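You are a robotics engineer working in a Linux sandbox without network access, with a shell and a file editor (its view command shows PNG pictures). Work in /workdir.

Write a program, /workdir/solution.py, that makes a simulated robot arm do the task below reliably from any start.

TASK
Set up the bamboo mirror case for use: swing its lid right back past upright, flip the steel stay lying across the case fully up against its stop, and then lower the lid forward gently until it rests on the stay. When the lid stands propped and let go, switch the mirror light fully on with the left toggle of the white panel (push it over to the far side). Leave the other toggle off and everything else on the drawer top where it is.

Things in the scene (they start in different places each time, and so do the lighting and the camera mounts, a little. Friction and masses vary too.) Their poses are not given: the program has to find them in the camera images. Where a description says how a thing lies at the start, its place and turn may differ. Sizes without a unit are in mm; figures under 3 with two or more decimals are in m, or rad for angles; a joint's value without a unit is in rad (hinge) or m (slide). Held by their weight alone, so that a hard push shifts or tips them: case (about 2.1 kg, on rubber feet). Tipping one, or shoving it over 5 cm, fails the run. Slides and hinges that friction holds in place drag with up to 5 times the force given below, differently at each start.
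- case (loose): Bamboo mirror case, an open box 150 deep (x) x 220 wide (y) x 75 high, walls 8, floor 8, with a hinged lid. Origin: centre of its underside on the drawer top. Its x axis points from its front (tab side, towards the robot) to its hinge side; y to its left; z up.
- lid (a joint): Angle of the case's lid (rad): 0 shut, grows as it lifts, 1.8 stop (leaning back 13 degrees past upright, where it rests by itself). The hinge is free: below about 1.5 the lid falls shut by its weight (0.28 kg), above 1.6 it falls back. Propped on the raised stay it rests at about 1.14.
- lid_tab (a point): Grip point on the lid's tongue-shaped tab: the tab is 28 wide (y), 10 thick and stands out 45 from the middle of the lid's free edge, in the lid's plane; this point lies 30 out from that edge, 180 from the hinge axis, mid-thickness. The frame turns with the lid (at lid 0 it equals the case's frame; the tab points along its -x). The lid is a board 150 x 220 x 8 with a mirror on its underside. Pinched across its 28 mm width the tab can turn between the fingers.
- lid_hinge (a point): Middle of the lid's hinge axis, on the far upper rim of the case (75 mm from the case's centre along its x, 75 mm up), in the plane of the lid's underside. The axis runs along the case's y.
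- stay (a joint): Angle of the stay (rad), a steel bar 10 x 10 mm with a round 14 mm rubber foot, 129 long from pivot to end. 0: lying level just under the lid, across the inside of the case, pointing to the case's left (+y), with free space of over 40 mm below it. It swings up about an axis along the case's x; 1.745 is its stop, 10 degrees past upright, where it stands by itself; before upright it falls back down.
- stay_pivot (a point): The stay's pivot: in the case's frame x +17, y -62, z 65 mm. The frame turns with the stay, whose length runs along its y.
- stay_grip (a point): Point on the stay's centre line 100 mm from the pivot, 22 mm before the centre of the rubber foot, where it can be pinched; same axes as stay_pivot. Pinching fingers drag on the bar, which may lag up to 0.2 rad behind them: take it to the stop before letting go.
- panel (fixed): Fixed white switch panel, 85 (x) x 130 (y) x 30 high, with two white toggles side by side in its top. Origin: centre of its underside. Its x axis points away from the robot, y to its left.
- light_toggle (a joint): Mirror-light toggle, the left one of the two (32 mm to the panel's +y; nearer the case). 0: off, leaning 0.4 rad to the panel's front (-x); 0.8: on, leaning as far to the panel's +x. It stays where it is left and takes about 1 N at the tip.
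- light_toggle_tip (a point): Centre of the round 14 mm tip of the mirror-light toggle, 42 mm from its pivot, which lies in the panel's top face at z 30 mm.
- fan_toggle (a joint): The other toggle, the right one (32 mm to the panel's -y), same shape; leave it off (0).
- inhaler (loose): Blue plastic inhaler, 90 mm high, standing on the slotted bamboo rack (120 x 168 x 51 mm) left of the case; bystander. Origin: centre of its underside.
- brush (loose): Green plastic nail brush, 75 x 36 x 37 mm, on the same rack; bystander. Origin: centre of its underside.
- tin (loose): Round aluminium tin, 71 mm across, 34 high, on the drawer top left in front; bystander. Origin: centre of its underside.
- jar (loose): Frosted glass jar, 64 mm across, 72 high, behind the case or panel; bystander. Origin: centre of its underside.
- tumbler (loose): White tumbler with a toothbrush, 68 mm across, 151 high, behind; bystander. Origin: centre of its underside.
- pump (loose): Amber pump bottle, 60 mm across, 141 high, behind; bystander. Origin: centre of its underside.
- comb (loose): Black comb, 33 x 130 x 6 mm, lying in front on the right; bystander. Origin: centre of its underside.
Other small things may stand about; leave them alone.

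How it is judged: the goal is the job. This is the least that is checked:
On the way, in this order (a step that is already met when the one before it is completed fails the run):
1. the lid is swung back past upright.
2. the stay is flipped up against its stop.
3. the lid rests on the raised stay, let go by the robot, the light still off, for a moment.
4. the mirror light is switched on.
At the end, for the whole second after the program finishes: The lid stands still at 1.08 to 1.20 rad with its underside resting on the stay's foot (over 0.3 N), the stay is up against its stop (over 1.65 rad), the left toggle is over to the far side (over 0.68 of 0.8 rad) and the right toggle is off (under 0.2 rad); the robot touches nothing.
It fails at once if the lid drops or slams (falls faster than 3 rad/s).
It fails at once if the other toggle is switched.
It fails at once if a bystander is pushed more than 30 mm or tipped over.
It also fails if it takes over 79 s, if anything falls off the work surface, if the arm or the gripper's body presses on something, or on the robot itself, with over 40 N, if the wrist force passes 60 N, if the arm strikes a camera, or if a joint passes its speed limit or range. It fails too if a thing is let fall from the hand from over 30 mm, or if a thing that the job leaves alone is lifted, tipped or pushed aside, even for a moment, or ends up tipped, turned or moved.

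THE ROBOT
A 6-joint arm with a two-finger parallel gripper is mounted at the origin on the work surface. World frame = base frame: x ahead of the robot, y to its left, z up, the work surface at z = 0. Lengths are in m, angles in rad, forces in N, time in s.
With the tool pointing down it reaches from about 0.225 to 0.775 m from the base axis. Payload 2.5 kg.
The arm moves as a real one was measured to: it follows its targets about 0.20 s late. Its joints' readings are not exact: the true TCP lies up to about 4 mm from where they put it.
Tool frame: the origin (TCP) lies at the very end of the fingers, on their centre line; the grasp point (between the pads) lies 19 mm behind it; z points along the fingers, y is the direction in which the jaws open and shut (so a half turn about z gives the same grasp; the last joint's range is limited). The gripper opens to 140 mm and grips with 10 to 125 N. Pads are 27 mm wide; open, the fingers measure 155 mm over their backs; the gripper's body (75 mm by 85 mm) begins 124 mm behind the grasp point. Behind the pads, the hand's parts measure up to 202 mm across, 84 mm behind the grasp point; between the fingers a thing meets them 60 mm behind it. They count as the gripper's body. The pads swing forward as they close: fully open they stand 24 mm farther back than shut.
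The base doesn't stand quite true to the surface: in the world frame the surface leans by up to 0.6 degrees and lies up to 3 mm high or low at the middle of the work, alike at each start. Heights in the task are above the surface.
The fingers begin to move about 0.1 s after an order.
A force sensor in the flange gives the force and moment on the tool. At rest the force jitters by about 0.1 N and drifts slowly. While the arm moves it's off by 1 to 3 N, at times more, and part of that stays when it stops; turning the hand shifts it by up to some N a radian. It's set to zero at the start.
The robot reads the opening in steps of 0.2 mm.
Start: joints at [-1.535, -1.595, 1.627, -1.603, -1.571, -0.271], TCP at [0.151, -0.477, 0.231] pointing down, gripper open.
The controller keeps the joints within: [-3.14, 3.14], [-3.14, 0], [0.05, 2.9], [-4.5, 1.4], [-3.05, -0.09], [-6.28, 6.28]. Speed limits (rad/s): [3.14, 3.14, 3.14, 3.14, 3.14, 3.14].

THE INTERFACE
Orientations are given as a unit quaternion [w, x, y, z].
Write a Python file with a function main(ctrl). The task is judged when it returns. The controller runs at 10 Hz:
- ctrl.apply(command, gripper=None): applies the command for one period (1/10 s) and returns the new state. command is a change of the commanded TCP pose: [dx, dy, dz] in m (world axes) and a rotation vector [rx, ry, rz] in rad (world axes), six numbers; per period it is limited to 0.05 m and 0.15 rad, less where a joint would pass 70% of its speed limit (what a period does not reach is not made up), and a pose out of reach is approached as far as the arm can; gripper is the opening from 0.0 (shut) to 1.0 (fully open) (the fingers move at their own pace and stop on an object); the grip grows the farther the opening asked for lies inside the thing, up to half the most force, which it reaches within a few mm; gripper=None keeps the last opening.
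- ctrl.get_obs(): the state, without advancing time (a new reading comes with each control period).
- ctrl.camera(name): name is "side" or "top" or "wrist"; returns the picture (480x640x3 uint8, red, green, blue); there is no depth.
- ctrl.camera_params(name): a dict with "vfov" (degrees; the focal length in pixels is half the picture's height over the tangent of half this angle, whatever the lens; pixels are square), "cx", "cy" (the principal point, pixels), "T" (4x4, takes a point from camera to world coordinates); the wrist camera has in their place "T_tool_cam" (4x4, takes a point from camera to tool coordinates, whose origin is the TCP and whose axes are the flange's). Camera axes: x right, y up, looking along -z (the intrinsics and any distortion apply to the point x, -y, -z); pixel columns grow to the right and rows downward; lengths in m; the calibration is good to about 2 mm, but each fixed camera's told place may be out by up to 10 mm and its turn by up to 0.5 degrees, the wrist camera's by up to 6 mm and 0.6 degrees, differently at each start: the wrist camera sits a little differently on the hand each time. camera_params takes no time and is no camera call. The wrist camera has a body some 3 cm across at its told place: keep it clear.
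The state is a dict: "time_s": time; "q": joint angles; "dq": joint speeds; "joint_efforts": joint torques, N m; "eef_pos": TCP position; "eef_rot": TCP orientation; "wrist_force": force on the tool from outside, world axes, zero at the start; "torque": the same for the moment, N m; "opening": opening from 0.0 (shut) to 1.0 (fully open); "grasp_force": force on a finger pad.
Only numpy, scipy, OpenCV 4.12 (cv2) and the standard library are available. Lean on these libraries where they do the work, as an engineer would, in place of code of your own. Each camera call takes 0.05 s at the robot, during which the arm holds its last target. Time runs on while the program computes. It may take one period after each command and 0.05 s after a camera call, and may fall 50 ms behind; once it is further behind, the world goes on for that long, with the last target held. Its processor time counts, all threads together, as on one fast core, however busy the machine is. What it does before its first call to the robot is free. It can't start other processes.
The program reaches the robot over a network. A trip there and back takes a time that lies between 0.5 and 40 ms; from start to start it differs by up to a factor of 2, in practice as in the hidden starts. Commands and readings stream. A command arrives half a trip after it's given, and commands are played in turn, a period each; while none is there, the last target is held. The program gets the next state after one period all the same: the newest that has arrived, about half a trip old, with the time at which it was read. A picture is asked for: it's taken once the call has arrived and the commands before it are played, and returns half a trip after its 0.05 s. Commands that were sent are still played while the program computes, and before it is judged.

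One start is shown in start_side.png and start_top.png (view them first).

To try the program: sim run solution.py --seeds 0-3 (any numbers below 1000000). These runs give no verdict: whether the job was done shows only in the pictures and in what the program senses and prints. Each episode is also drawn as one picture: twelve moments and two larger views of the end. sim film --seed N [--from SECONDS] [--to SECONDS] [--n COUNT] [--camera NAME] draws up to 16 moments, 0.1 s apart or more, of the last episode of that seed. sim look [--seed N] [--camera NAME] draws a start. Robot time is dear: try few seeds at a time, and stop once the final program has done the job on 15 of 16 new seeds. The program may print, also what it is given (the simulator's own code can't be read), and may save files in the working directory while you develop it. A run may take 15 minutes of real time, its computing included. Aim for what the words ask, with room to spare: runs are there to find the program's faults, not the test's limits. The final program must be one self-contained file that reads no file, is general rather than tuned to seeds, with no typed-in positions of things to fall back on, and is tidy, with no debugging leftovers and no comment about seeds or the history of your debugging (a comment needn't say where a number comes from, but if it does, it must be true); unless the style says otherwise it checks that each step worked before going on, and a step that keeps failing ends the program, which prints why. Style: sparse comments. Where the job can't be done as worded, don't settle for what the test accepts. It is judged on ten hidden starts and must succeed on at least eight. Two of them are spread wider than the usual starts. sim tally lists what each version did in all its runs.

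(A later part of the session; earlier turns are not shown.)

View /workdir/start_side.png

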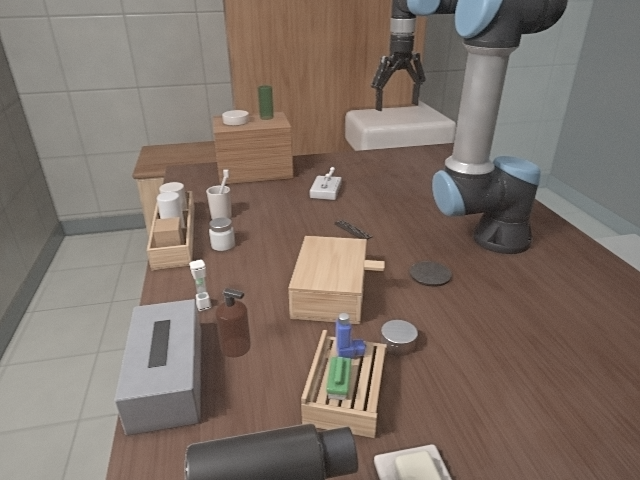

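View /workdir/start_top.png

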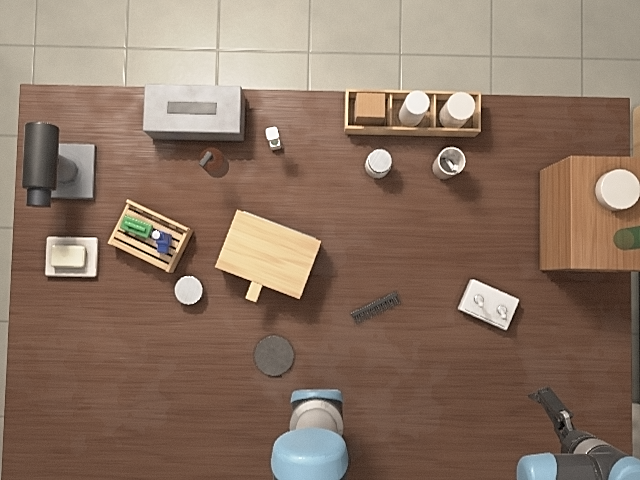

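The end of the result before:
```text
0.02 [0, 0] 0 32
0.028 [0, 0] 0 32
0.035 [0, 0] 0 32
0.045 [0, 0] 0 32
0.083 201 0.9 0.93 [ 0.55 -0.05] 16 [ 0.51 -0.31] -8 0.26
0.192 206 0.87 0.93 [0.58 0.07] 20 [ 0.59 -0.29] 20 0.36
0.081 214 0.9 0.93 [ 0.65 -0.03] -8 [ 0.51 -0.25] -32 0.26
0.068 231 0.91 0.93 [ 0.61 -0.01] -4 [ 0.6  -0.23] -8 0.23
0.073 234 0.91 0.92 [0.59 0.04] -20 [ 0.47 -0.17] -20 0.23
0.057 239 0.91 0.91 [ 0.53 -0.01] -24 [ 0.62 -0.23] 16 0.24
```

```bash
cd /workdir; sed -n '1,35p;200,460p' solution.py; sim run solution.py --seeds 214,220,224,229,230,231,235,239
```

```text
"""Prop the mirror case's lid on its stay, then switch the mirror light on."""
from functools import partial

import cv2
import numpy as np
from scipy.optimize import least_squares
from scipy.spatial.transform import Rotation as Rot

cv2.setNumThreads(1)

DT = 0.1
STROKE, FINGER_THICKNESS = 0.140, 0.0075
HAND_LENGTH, WRIST_REACH = 0.34, 0.70
FORCE_DEADBAND, YIELD_PER_NEWTON = 1.0, 3e-5
TRIES = 3

LID_STOP, LID_PROPPED = 1.8, 1.142
STAY_STOP = 1.745
TOGGLE_ON = 0.8
TAB_WIDTH, FOOT_WIDTH, TIP_RADIUS = 0.028, 0.014, 0.007
LID_TOP, PANEL_TOP = 0.083, 0.029
LID_OUTLINE = [(0.075, -0.11), (0.075, 0.11), (-0.075, 0.11), (-0.075, 0.014),
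               (-0.12, 0.014), (-0.12, -0.014), (-0.075, -0.014), (-0.075, -0.11)]
PANEL_OUTLINE = [(0.0425, -0.065), (0.0425, 0.065), (-0.0425, 0.065), (-0.0425, -0.065)]
GREEN, BLUE, YELLOW, BAMBOO = (0, 1, 0), (0, 0, 1), (0, 1, -1), (0, 2, -1)
FINGER_ROW = 255  # the fingers show below this row of the wrist picture


class StepFailed(Exception):
    pass


# ---- Geometry ----

def rot(axis, angle):
            seen = (pts[..., 1] > 3) & (pts[..., 1] < FINGER_ROW)
            drops.extend((sample(colour, pts - out) - sample(colour, pts + out))[seen])
    return np.mean(drops)


def lid_angle(view, case, expected):
    """The lid's angle, or None if it is not seen near the expected one."""
    colour = view.channel(BAMBOO)
    angles = expected + np.linspace(-0.08, 0.08, 17)
    scores = [lid_contrast(colour, view, case, a) for a in angles]
    return angles[np.argmax(scores)] if max(scores) > 25 else None


def stay_has_left(before, after, case):
    """Whether the picture has changed where the stay lay."""
    bar = carry(stay_frame(case, 0), np.linspace([0, 0.04, 0], [0, 0.122, 0], 30))[None]
    old, new = (np.float32(sample(v.image, v.project(bar))) for v in (before, after))
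    return np.linalg.norm(new - old, axis=-1).mean() > 20


# ---- Motion ----

class Robot:
    def __init__(self, ctrl):
        self.ctrl = ctrl
        self.obs = ctrl.get_obs()
        self.mount = np.array(ctrl.camera_params('wrist')['T_tool_cam'])
        self.p, self.R = self.tcp[:3, 3], self.tcp[:3, :3]
        self.free_force = None

    @property
    def tcp(self):
        return pose(Rot.from_quat(np.roll(self.obs['eef_rot'], -1)).as_matrix(), self.obs['eef_pos'])

    @property
    def force(self):
        return np.array(self.obs['wrist_force'])

    @property
    def gap(self):
        return self.obs['opening'] * STROKE

    def look(self, name='wrist'):
        params = self.ctrl.camera_params(name)
        return View(self.ctrl.camera(name), params, self.tcp @ self.mount if name == 'wrist' else params['T'])

    def step(self, p=None, R=None, gap=None):
        p = self.p if p is None else np.asarray(p)
        R = self.R if R is None else R
        turn = Rot.from_matrix(R @ self.R.T).as_rotvec()
        self.obs = self.ctrl.apply(np.r_[p - self.p, turn], None if gap is None else gap / STROKE)
        self.p, self.R = p, R

    def settle(self):
        for k in range(12):
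            self.step()
            if k >= 2 and np.abs(self.obs['dq']).max() < 0.006:
                break

    def move(self, p, R=None, speed=0.25, gap=None):
        """Smooth move that swings round the base instead of cutting past it."""
        R0, R = self.R, self.R if R is None else R
        turn = Rot.from_matrix(R @ R0.T).as_rotvec()
        a, b = (np.array([np.hypot(*v[:2]), np.arctan2(v[1], v[0]), v[2]]) for v in (self.p, p))
        swing = b[1] - a[1]
        angle = max(np.linalg.norm(turn), abs(swing), abs(turn[2] - swing))
        for s in ease(max(np.linalg.norm(p - self.p) / speed, angle / 1.1, 0.4)):
            radius, bearing, z = a + s * (b - a)
            self.step([radius * np.cos(bearing), radius * np.sin(bearing), z],
                      Rot.from_rotvec(s * turn).as_matrix() @ R0, gap)

    def goto(self, p, R, speed=0.3, gap=None):
        """Move through free space, come to rest, and make up what the controller dropped."""
        for _ in range(3):
            self.move(p, R, speed, gap)
            self.settle()
            T = self.tcp
            if np.linalg.norm(T[:3, 3] - p) < 0.0006 and Rot.from_matrix(T[:3, :3] @ R.T).magnitude() < 0.004:
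                return
            self.p, self.R = T[:3, 3], T[:3, :3]
        raise StepFailed(f'the arm cannot reach {np.round(p, 3)}')

    def look_at(self, target, R, distance, gap=None):
        """Wrist picture with the target clear of the fingers; the hand leans out for far targets."""
        aim = target - 0.04 * R[:, 0]
        radius = np.hypot(*aim[:2])
        lean = np.arcsin(max(radius - WRIST_REACH, 0) / (distance + HAND_LENGTH))
        R = Rot.from_rotvec(lean * np.array([aim[1], -aim[0], 0]) / radius).as_matrix() @ R
        self.goto(aim - distance * R[:, 2], R, gap=gap)
        return self.look()

    def give(self, axes):
        """Small shift that eases the load on a pinched thing; axes projects onto the yielding directions."""
        if self.free_force is None:
            return np.zeros(3)
        load = axes @ (self.force - self.free_force)
        load *= 1 - FORCE_DEADBAND / max(np.linalg.norm(load), FORCE_DEADBAND)
        return np.clip(YIELD_PER_NEWTON * load, -3e-4, 3e-4)

    def pinch(self, p, R, width, squeeze):
        """Come down on a thing and grip it lightly, centring the hand on it by feel."""
        self.goto(p - 0.06 * R[:, 2], R, gap=width + 0.025)
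        self.goto(p, R, speed=0.08)
        self.free_force = self.force
        jaws = np.outer(R[:, 1], R[:, 1])
        for gap in np.r_[np.linspace(width + 0.003, width - squeeze, 8), [width - squeeze] * 3]:
            self.step(self.p + 2 * self.give(jaws), gap=gap)
        while self.obs['grasp_force'] < 6:
            gap -= 0.0003
            if gap < width - 0.004:
                raise StepFailed('nothing between the fingers')
            self.step(gap=gap)
            self.step()

    def let_go(self):
        self.free_force = None
        gap = min(self.gap + 0.03, STROKE)
        for _ in range(4):
            self.step(gap=gap)
        self.move(self.p - 0.075 * self.R[:, 2], speed=0.12)

    def follow(self, path, a, b):
        """One period along the path from a to b; while pinching, yields to forces across it."""
        along = tangent(path, b)
        self.step(self.p + path(b) - path(a) + self.give(np.eye(3) - np.outer(along, along)))

    def swing(self, path, start, end, seconds):
        """Carry a pinched thing along its path."""
        angles = start + np.r_[0, ease(seconds)] * (end - start)
        for a, b in zip(angles, angles[1:]):
            self.follow(path, a, b)
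            if self.obs['grasp_force'] < 1:
                raise StepFailed('it slipped from the fingers')

    def creep_to_stop(self, path, start, limit, threshold):
        """Creep along the path until the resistance rises by the threshold; False if it never does."""
        angles = np.linspace(start, limit, int(np.linalg.norm(path(limit) - path(start)) / 0.0006))
        resistance = []
        for a, b in zip(angles, angles[1:]):
            self.follow(path, a, b)
            along = tangent(path, b) * np.sign(b - a)
            resistance.append(-self.force @ along)
            if len(resistance) > 3 and resistance[-1] > np.median(resistance[-14:-3]) + threshold:
                self.step(self.p - ((self.p - self.tcp[:3, 3]) @ along) * along)
                self.step()
                return True
        return False


# ---- The job ----

class Job:
    def __init__(self, ctrl):
        self.robot = Robot(ctrl)
        self.case = self.panel = self.open_view = None

    def survey(self):
        top = self.robot.look('top')
        self.case, case_score = search(top, YELLOW, LID_OUTLINE, LID_TOP, (0.25, 0.8), (-0.35, 0.45))
        self.panel, panel_score = search(top, BLUE, PANEL_OUTLINE, PANEL_TOP, (0.2, 0.8), (-0.65, self.case[1, 3]))
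        if min(case_score, panel_score) < 0.6:
            raise StepFailed('the top camera does not show both the case and the panel')

    def locate_case(self):
        centre = carry(self.case, [0, 0, LID_TOP])
        views = [self.robot.look_at(centre, hand(self.case, yaw), distance)
                 for yaw, distance in ((-np.pi / 2, 0.19), (0, 0.13))]
        self.case = search_near(views[0], YELLOW, LID_OUTLINE, LID_TOP, self.case)
        case, correction, match = fit_outline(views, self.case, LID_OUTLINE, LID_TOP, calibrate=True)
        if match < 0.7:
            raise StepFailed(f"only {match:.0%} of the lid's outline was found")
        self.case = case
        self.robot.mount = self.robot.mount @ correction

    def pinch_tab(self, angle):
        beyond = np.hypot(*tab_point(self.case, LID_STOP)[:2]) - WRIST_REACH
        R = hand(self.case, 0, np.arcsin(np.clip(beyond / HAND_LENGTH, 0, 0.5)))
        self.robot.pinch(tab_point(self.case, angle) + 0.021 * R[:, 2], R, TAB_WIDTH, 0.001)

    def look_into_case(self):
        return self.robot.look_at(carry(self.case, [0.017, 0.01, 0.065]), hand(self.case, -np.pi / 2), 0.24)

    def open_lid(self):
        robot, path, near = self.robot, partial(tab_point, self.case), LID_STOP - 0.04
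        try:
            self.pinch_tab(0)
            robot.swing(path, 0, near, 4.5)
            robot.creep_to_stop(path, near, LID_STOP + 0.06, 1.5)
        finally:
            robot.let_go()
        self.open_view = self.look_into_case()
        angle = lid_angle(self.open_view, self.case, LID_STOP)
        if angle is None:
            raise StepFailed('the lid is not seen leaning back')
        print(f'lid open at {angle:.2f} rad')

    def raise_stay(self):
        robot, path, near = self.robot, partial(foot_point, self.case), STAY_STOP - 0.05
        R = hand(self.case, -np.pi / 2)
        try:
            # The round foot turns freely between the pads.
            robot.pinch(path(0) + R @ [0.002, 0, 0.011], R, FOOT_WIDTH, 0.002)
            robot.swing(path, 0, near, 3.5)
            stopped = robot.creep_to_stop(path, near, STAY_STOP + 0.1, 2.0)
        finally:
            robot.let_go()
        if not stay_has_left(self.open_view, self.look_into_case(), self.case):
            raise StepFailed('the stay is seen lying in the case')
        if not stopped:
            raise StepFailed("the stay's stop was not felt")
        print('stay up against its stop')

    def prop_lid(self):
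        robot, path = self.robot, partial(tab_point, self.case)
        near, limit = LID_PROPPED + 0.035, LID_PROPPED - 0.1
        try:
            self.pinch_tab(LID_STOP)
            robot.swing(path, LID_STOP, near, 2.8)
            if not robot.creep_to_stop(path, near, limit, 1.8):
                robot.swing(path, limit, LID_STOP - 0.03, 2.8)
                raise StepFailed('the lid did not meet the stay and was put back')
        finally:
            robot.let_go()
        robot.settle()
        angle = lid_angle(robot.look(), self.case, LID_PROPPED)
        if angle is None:
            raise StepFailed('the lid is not seen resting on the stay')
        print(f'lid propped at {angle:.2f} rad')

    def locate_panel(self):
        view = self.robot.look_at(carry(self.panel, [0, 0.01, PANEL_TOP]), hand(self.panel, -np.pi / 2), 0.275, gap=0)
        self.panel = search_near(view, BLUE, PANEL_OUTLINE, PANEL_TOP, self.panel)
        panel, _, match = fit_outline([view], self.panel, PANEL_OUTLINE, PANEL_TOP)
        if match < 0.7:
            raise StepFailed(f"only {match:.0%} of the panel's outline was found")
        self.panel = panel

    def switch_light_on(self):
        robot, ahead, up = self.robot, self.panel[:3, 0], self.panel[:3, 2]
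        # The back of a shut finger pushes; the hand leans sideways, away from the lid.
        R = Rot.from_rotvec(0.15 * ahead).as_matrix() @ hand(self.panel, -np.pi / 2)
        end = tip_point(self.panel, TOGGLE_ON) - (TIP_RADIUS + FINGER_THICKNESS) * ahead - 0.01 * up

        def path(s):
            return end + s * ahead

        robot.goto(path(-0.044) + 0.05 * up, R, gap=0)
        robot.goto(path(-0.044), R, speed=0.08)
        robot.move(path(-0.008), speed=0.025)
        stopped = robot.creep_to_stop(path, -0.008, 0.008, 7.0)
        robot.move(path(-0.015), speed=0.05)
        robot.move(robot.p + 0.08 * up, speed=0.12)
        robot.settle()
        if not stopped:
            raise StepFailed("the toggle's far stop was not felt")
        print('light toggle pushed to its far stop')


def main(ctrl):
    job = Job(ctrl)
    for step in (job.survey, job.locate_case, job.open_lid, job.raise_stay, job.prop_lid,
seed 214: ran (55.03 s, 0.49 s of it while the program computed)
  peaks (forces smoothed over 0.04 s; joint_speed as a share of its limit): {'wrist_N': 19.46, 'joint_speed': 0.52}
  printed:
    lid open at 1.80 rad
    stay up against its stop
    lid propped at 1.14 rad
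    light toggle pushed to its far stop
seed 220: ran (55.33 s, 0.5 s of it while the program computed)
  peaks (forces smoothed over 0.04 s; joint_speed as a share of its limit): {'wrist_N': 13.2, 'joint_speed': 0.5}
  printed:
    lid open at 1.80 rad
    stay up against its stop
    lid propped at 1.14 rad
    light toggle pushed to its far stop
seed 224: ran (52.71 s, 0.47 s of it while the program computed)
  peaks (forces smoothed over 0.04 s; joint_speed as a share of its limit): {'wrist_N': 15.04, 'joint_speed': 0.54}
  printed:
    lid open at 1.80 rad
    stay up against its stop
    lid propped at 1.14 rad
    light toggle pushed to its far stop
seed 229: ran (56.08 s, 0.64 s of it while the program computed)
  peaks (forces smoothed over 0.04 s; joint_speed as a share of its limit): {'wrist_N': 15.56, 'joint_speed': 0.5}
  printed:
    lid open at 1.80 rad
    stay up against its stop
    lid propped at 1.14 rad
    light toggle pushed to its far stop
seed 230: ran (55.12 s, 0.47 s of it while the program computed)
  peaks (forces smoothed over 0.04 s; joint_speed as a share of its limit): {'wrist_N': 13.95, 'joint_speed': 0.5}
  printed:
    lid open at 1.80 rad
    stay up against its stop
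    lid propped at 1.14 rad
    light toggle pushed to its far stop
seed 231: ran (55.83 s, 0.48 s of it while the program computed)
  peaks (forces smoothed over 0.04 s; joint_speed as a share of its limit): {'wrist_N': 16.9, 'joint_speed': 0.5}
  printed:
    lid open at 1.78 rad
    stay up against its stop
    lid propped at 1.13 rad
    light toggle pushed to its far stop
seed 235: ran (53.93 s, 0.5 s of it while the program computed)
  peaks (forces smoothed over 0.04 s; joint_speed as a share of its limit): {'wrist_N': 14.18, 'joint_speed': 0.5}
  printed:
    lid open at 1.79 rad
    stay up against its stop
    lid propped at 1.14 rad
    light toggle pushed to its far stop
seed 239: ran (53.81 s, 0.49 s of it while the program computed)
  peaks (forces smoothed over 0.04 s; joint_speed as a share of its limit): {'wrist_N': 14.36, 'joint_speed': 0.5}
  printed:
    lid open at 1.80 rad
    stay up against its stop
    lid propped at 1.13 rad
    light toggle pushed to its far stop
seed 214 drawn, picture: /workdir/pics/film_24_214.png
seed 220 drawn, picture: /workdir/pics/film_24_220.png
seed 224 drawn, picture: /workdir/pics/film_24_224.png
seed 229 drawn, picture: /workdir/pics/film_24_229.png
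seed 230 drawn, picture: /workdir/pics/film_24_230.png
seed 231 drawn, picture: /workdir/pics/film_24_231.png
seed 235 drawn, picture: /workdir/pics/film_24_235.png
seed 239 drawn, picture: /workdir/pics/film_24_239.png
8 run
```

```bash
cd /workdir; sim run solution.py --seeds 5000-5007 | grep -v drawn; sim tally solution.py; python3 -c "
import cv2,numpy as np,glob
for n,S in (('m',[214,220,224,229,230,231,235,239]),('m2',range(5000,5008))):
    I=[cv2.resize(cv2.imread(glob.glob(f'pics/film_*_{s}.png')[0])[675:],None,fx=.82,fy=.82,interpolation=cv2.INTER_AREA) for s in S]
    cv2.imwrite(n+'.png',np.vstack([np.hstack(I[k:k+2]) for k in range(0,8,2)]))"
```

View /workdir/m.png

View /workdir/m2.png

```text
seed 5000: ran (54.1 s, 0.48 s of it while the program computed)
  peaks (forces smoothed over 0.04 s; joint_speed as a share of its limit): {'wrist_N': 15.65, 'joint_speed': 0.5}
  printed:
    lid open at 1.78 rad
    stay up against its stop
    lid propped at 1.13 rad
    light toggle pushed to its far stop
seed 5001: ran (54.5 s, 0.46 s of it while the program computed)
  peaks (forces smoothed over 0.04 s; joint_speed as a share of its limit): {'wrist_N': 13.53, 'joint_speed': 0.5}
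  printed:
    lid open at 1.80 rad
    stay up against its stop
    lid propped at 1.14 rad
    light toggle pushed to its far stop
seed 5002: ran (55.9 s, 0.65 s of it while the program computed)
  peaks (forces smoothed over 0.04 s; joint_speed as a share of its limit): {'wrist_N': 16.83, 'joint_speed': 0.49}
  printed:
    lid open at 1.80 rad
    stay up against its stop
    lid propped at 1.14 rad
    light toggle pushed to its far stop
seed 5003: ran (55.63 s, 0.46 s of it while the program computed)
  peaks (forces smoothed over 0.04 s; joint_speed as a share of its limit): {'wrist_N': 15.81, 'joint_speed': 0.49}
  printed:
    lid open at 1.80 rad
    stay up against its stop
    lid propped at 1.14 rad
    light toggle pushed to its far stop
seed 5004: ran (55.16 s, 0.53 s of it while the program computed)
  peaks (forces smoothed over 0.04 s; joint_speed as a share of its limit): {'wrist_N': 13.61, 'joint_speed': 0.5}
  printed:
    lid open at 1.80 rad
    stay up against its stop
    lid propped at 1.14 rad
    light toggle pushed to its far stop
seed 5005: ran (56.73 s, 0.68 s of it while the program computed)
  peaks (forces smoothed over 0.04 s; joint_speed as a share of its limit): {'wrist_N': 14.62, 'joint_speed': 0.5}
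  printed:
    lid open at 1.80 rad
    stay up against its stop
    lid propped at 1.14 rad
    light toggle pushed to its far stop
seed 5006: ran (56.46 s, 0.64 s of it while the program computed)
  peaks (forces smoothed over 0.04 s; joint_speed as a share of its limit): {'wrist_N': 16.65, 'joint_speed': 0.5}
  printed:
    lid open at 1.80 rad
    stay up against its stop
    lid propped at 1.14 rad
    light toggle pushed to its far stop
seed 5007: ran (54.51 s, 0.47 s of it while the program computed)
  peaks (forces smoothed over 0.04 s; joint_speed as a share of its limit): {'wrist_N': 14.37, 'joint_speed': 0.5}
  printed:
    lid open at 1.80 rad
    stay up against its stop
    lid propped at 1.14 rad
    light toggle pushed to its far stop
8 run
version 1, probe.py: 1 runs, on seeds 0; peak wrist force 0 N, highest fall 0 mm, largest shift of a thing to be left alone 0 mm
version 2, probe.py: 3 runs, on seeds 0-2; peak wrist force 2 N, highest fall 0 mm, largest shift of a thing to be left alone 0 mm
version 3, probe.py: 1 runs, on seeds 0; peak wrist force 25 N, highest fall 0 mm, largest shift of a thing to be left alone 0 mm
version 4, probe.py: 3 runs, on seeds 1-3; peak wrist force 12 N, highest fall 0 mm, largest shift of a thing to be left alone 0 mm
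version 5, probe.py: 4 runs, on seeds 1-2,5-6; peak wrist force 16 N, highest fall 0 mm, largest shift of a thing to be left alone 0 mm
version 6, probe.py: 4 runs, on seeds 100-103; peak wrist force 15 N, highest fall 0 mm, largest shift of a thing to be left alone 0 mm
version 7, solution.py as it stands: 16 runs, on seeds 214,220,224,229-231,235,239,5000-5007; peak wrist force 20 N, highest fall 0 mm, largest shift of a thing to be left alone 0 mm
```

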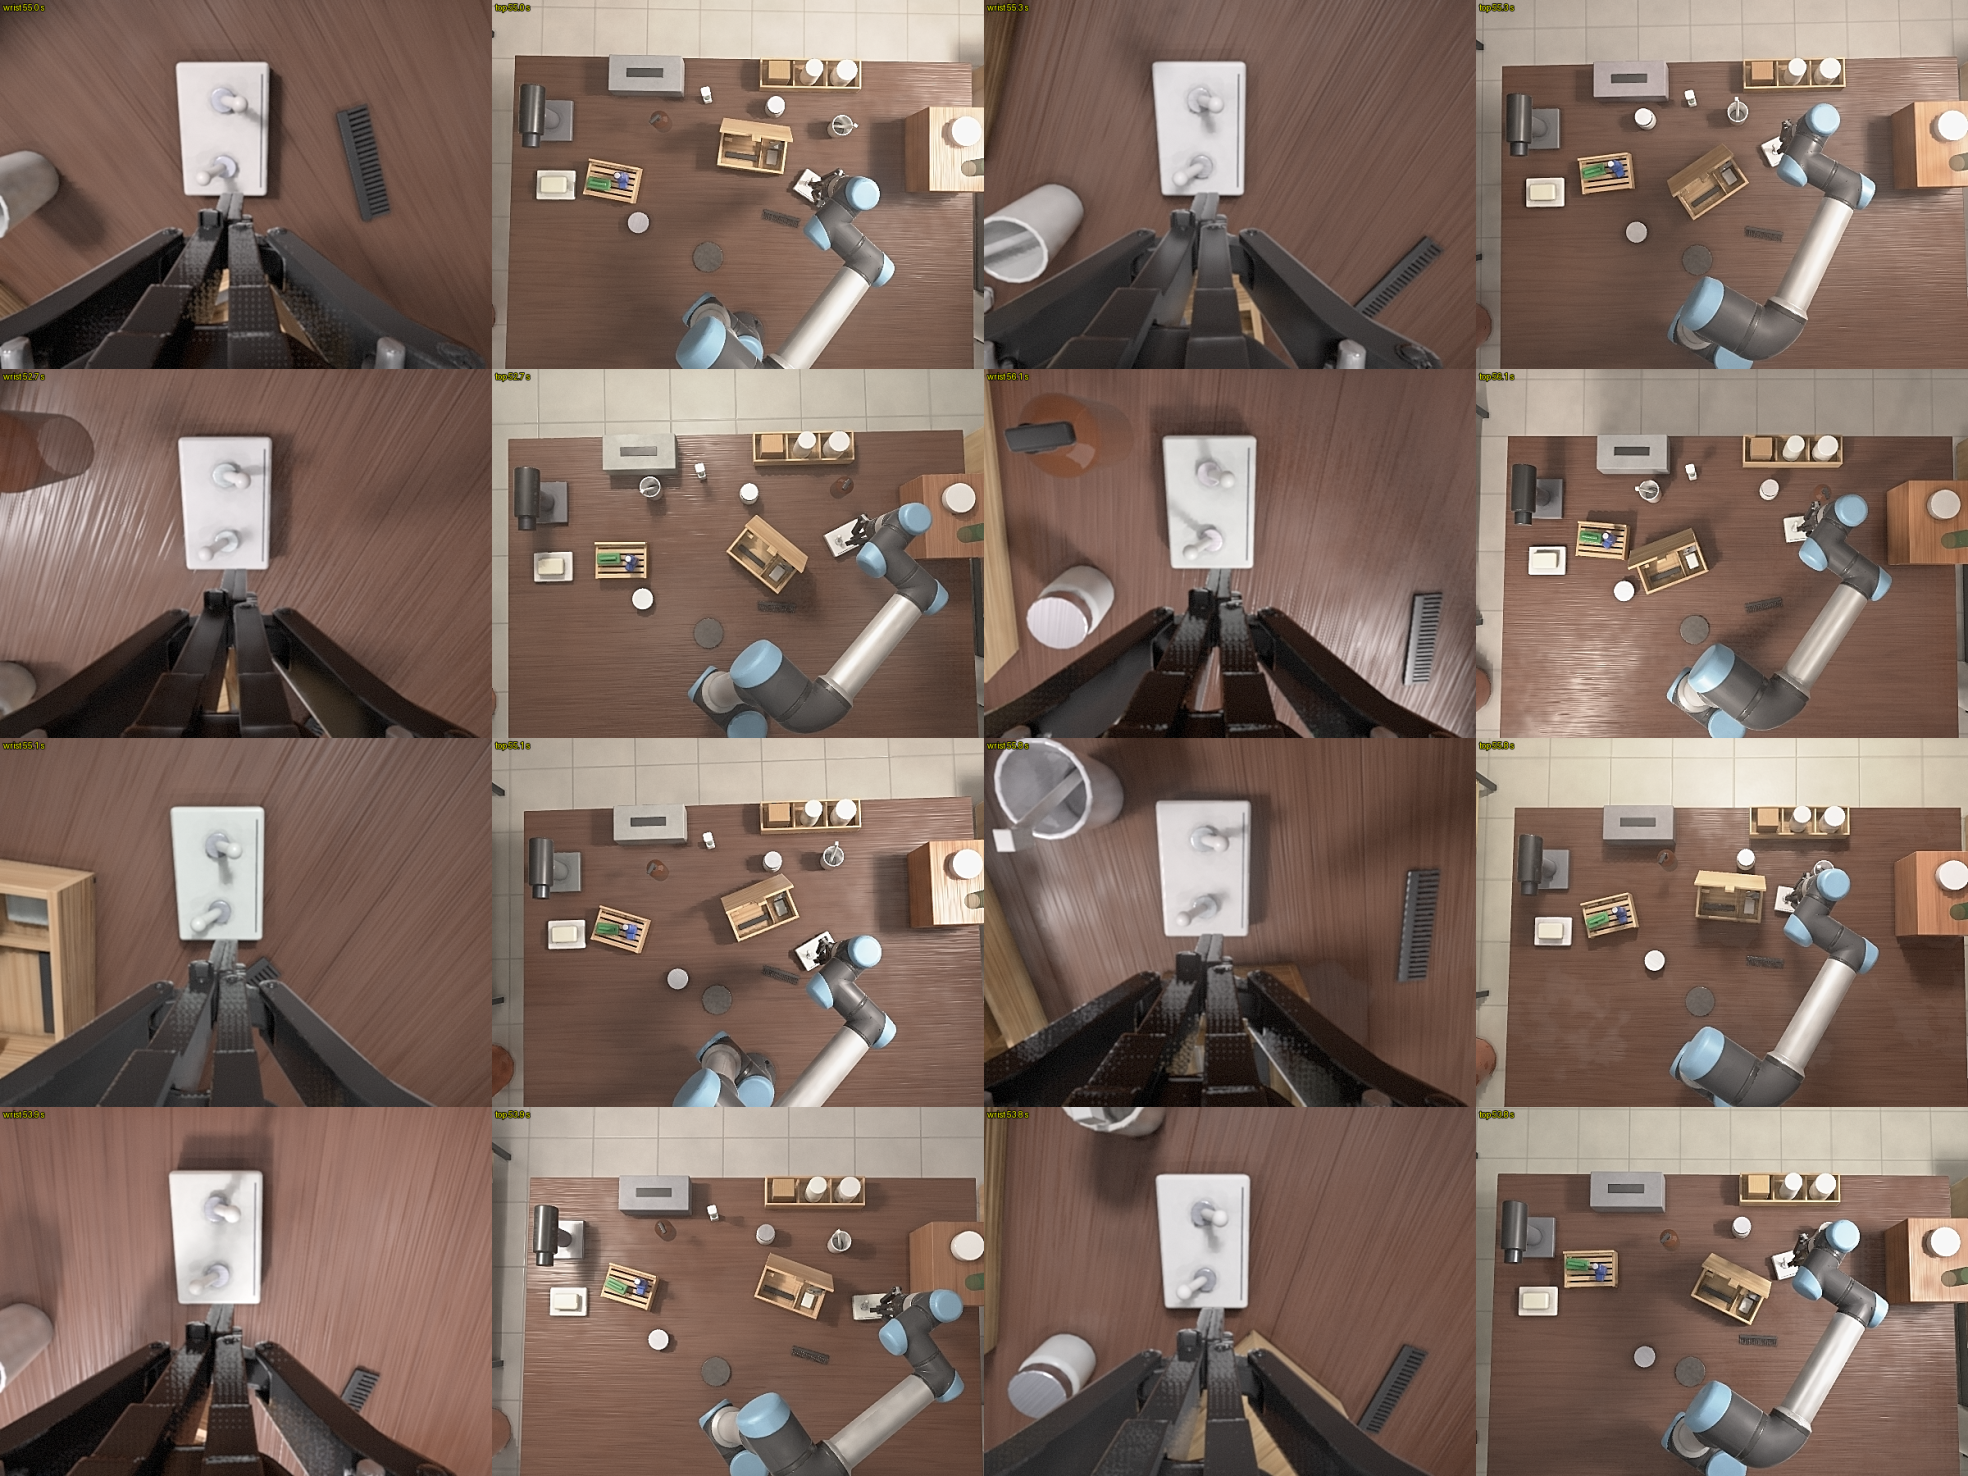

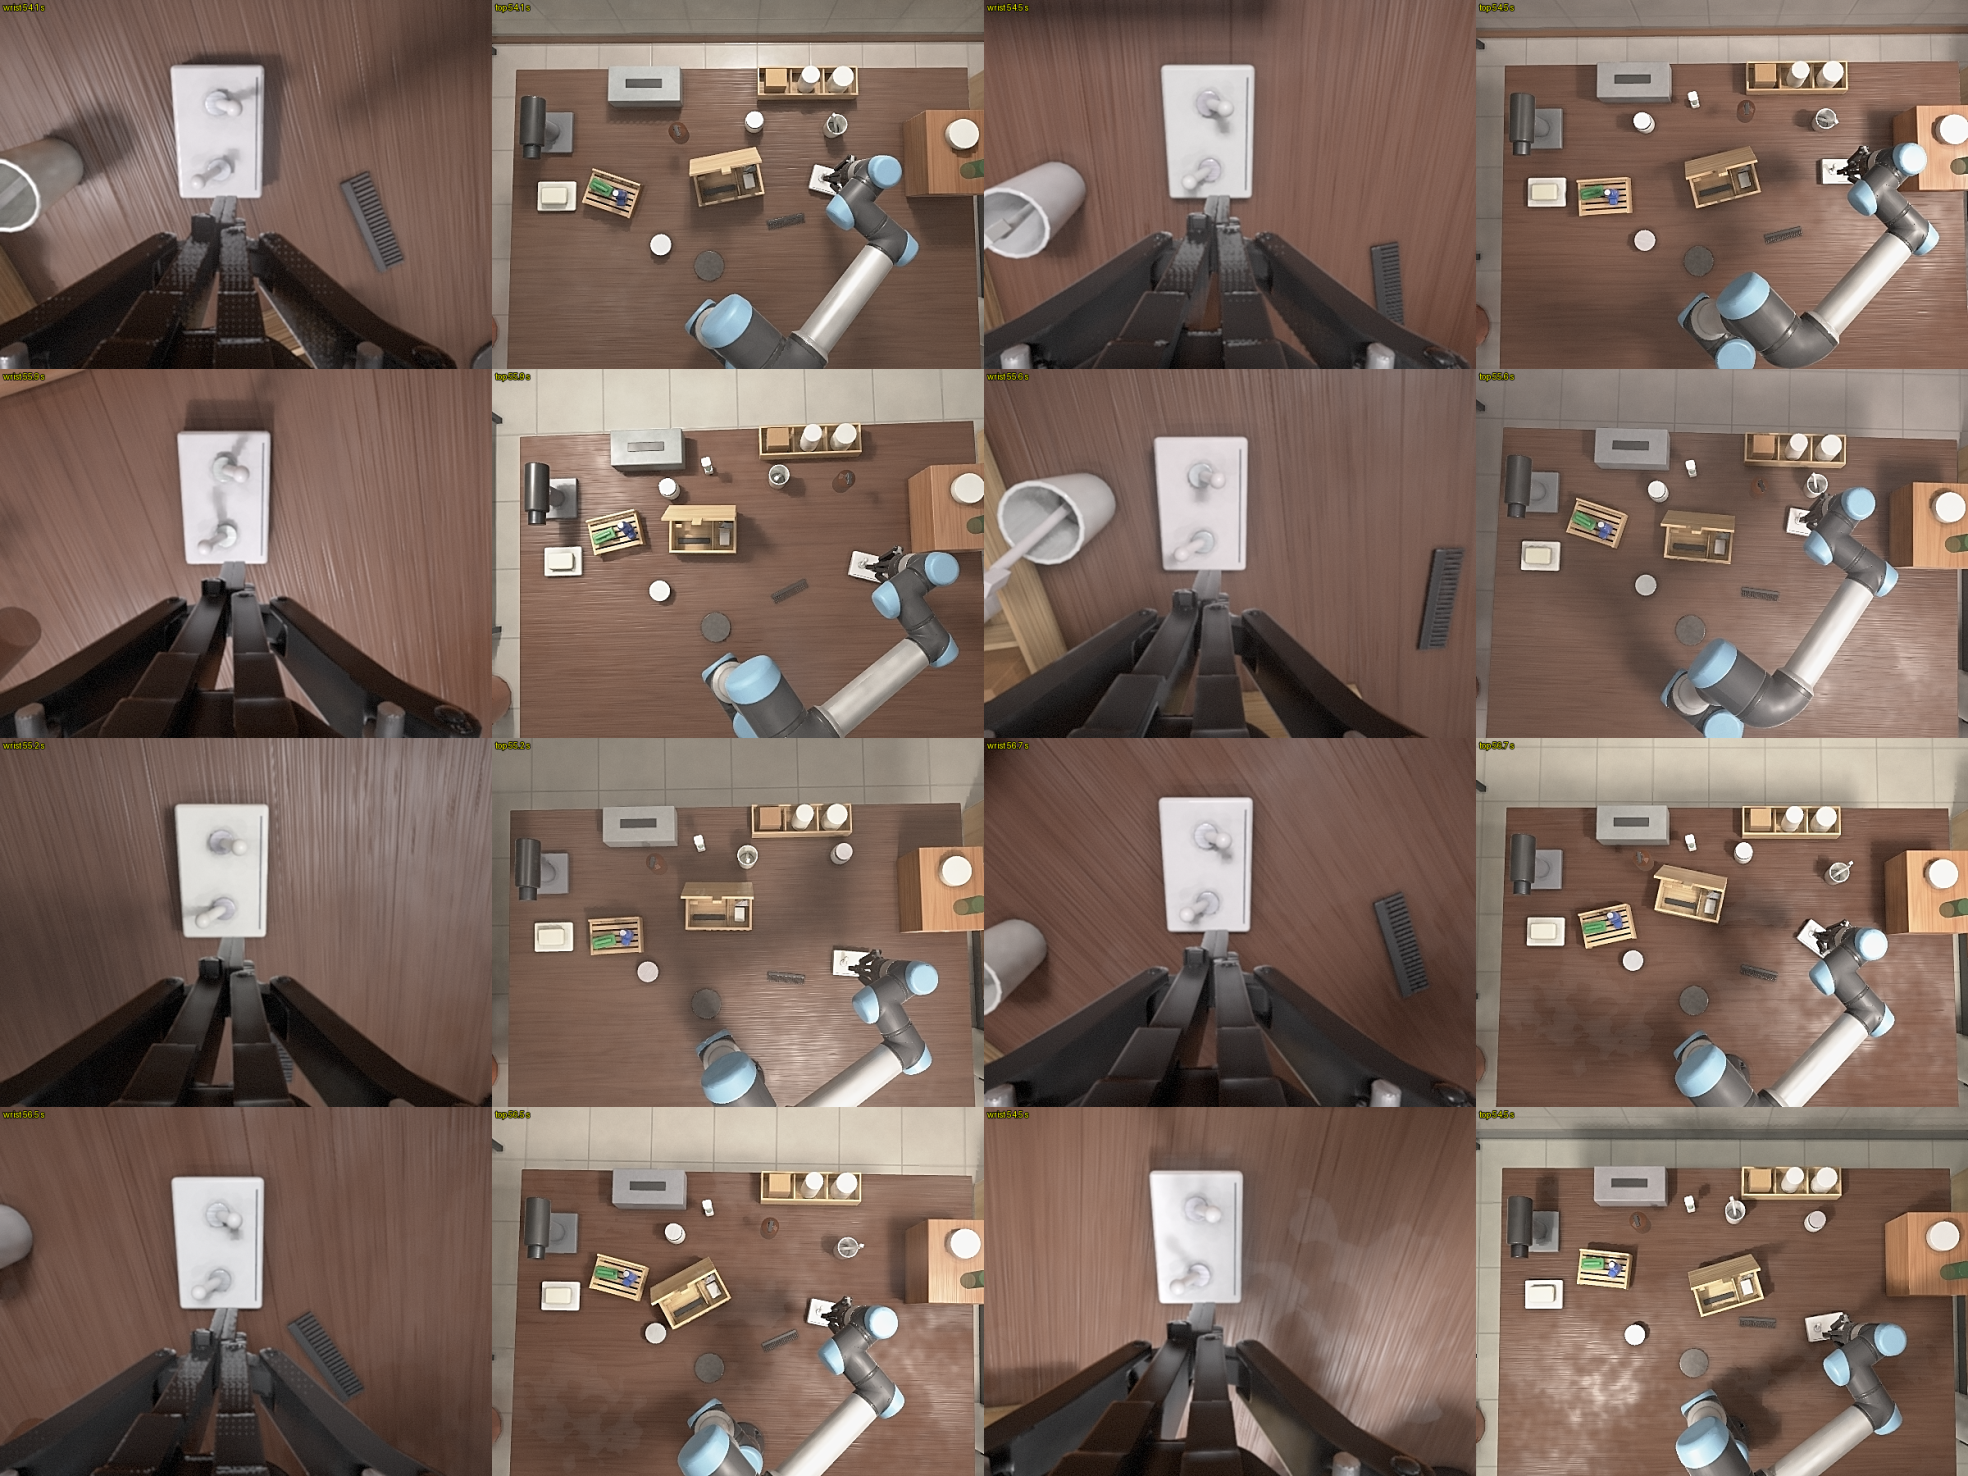

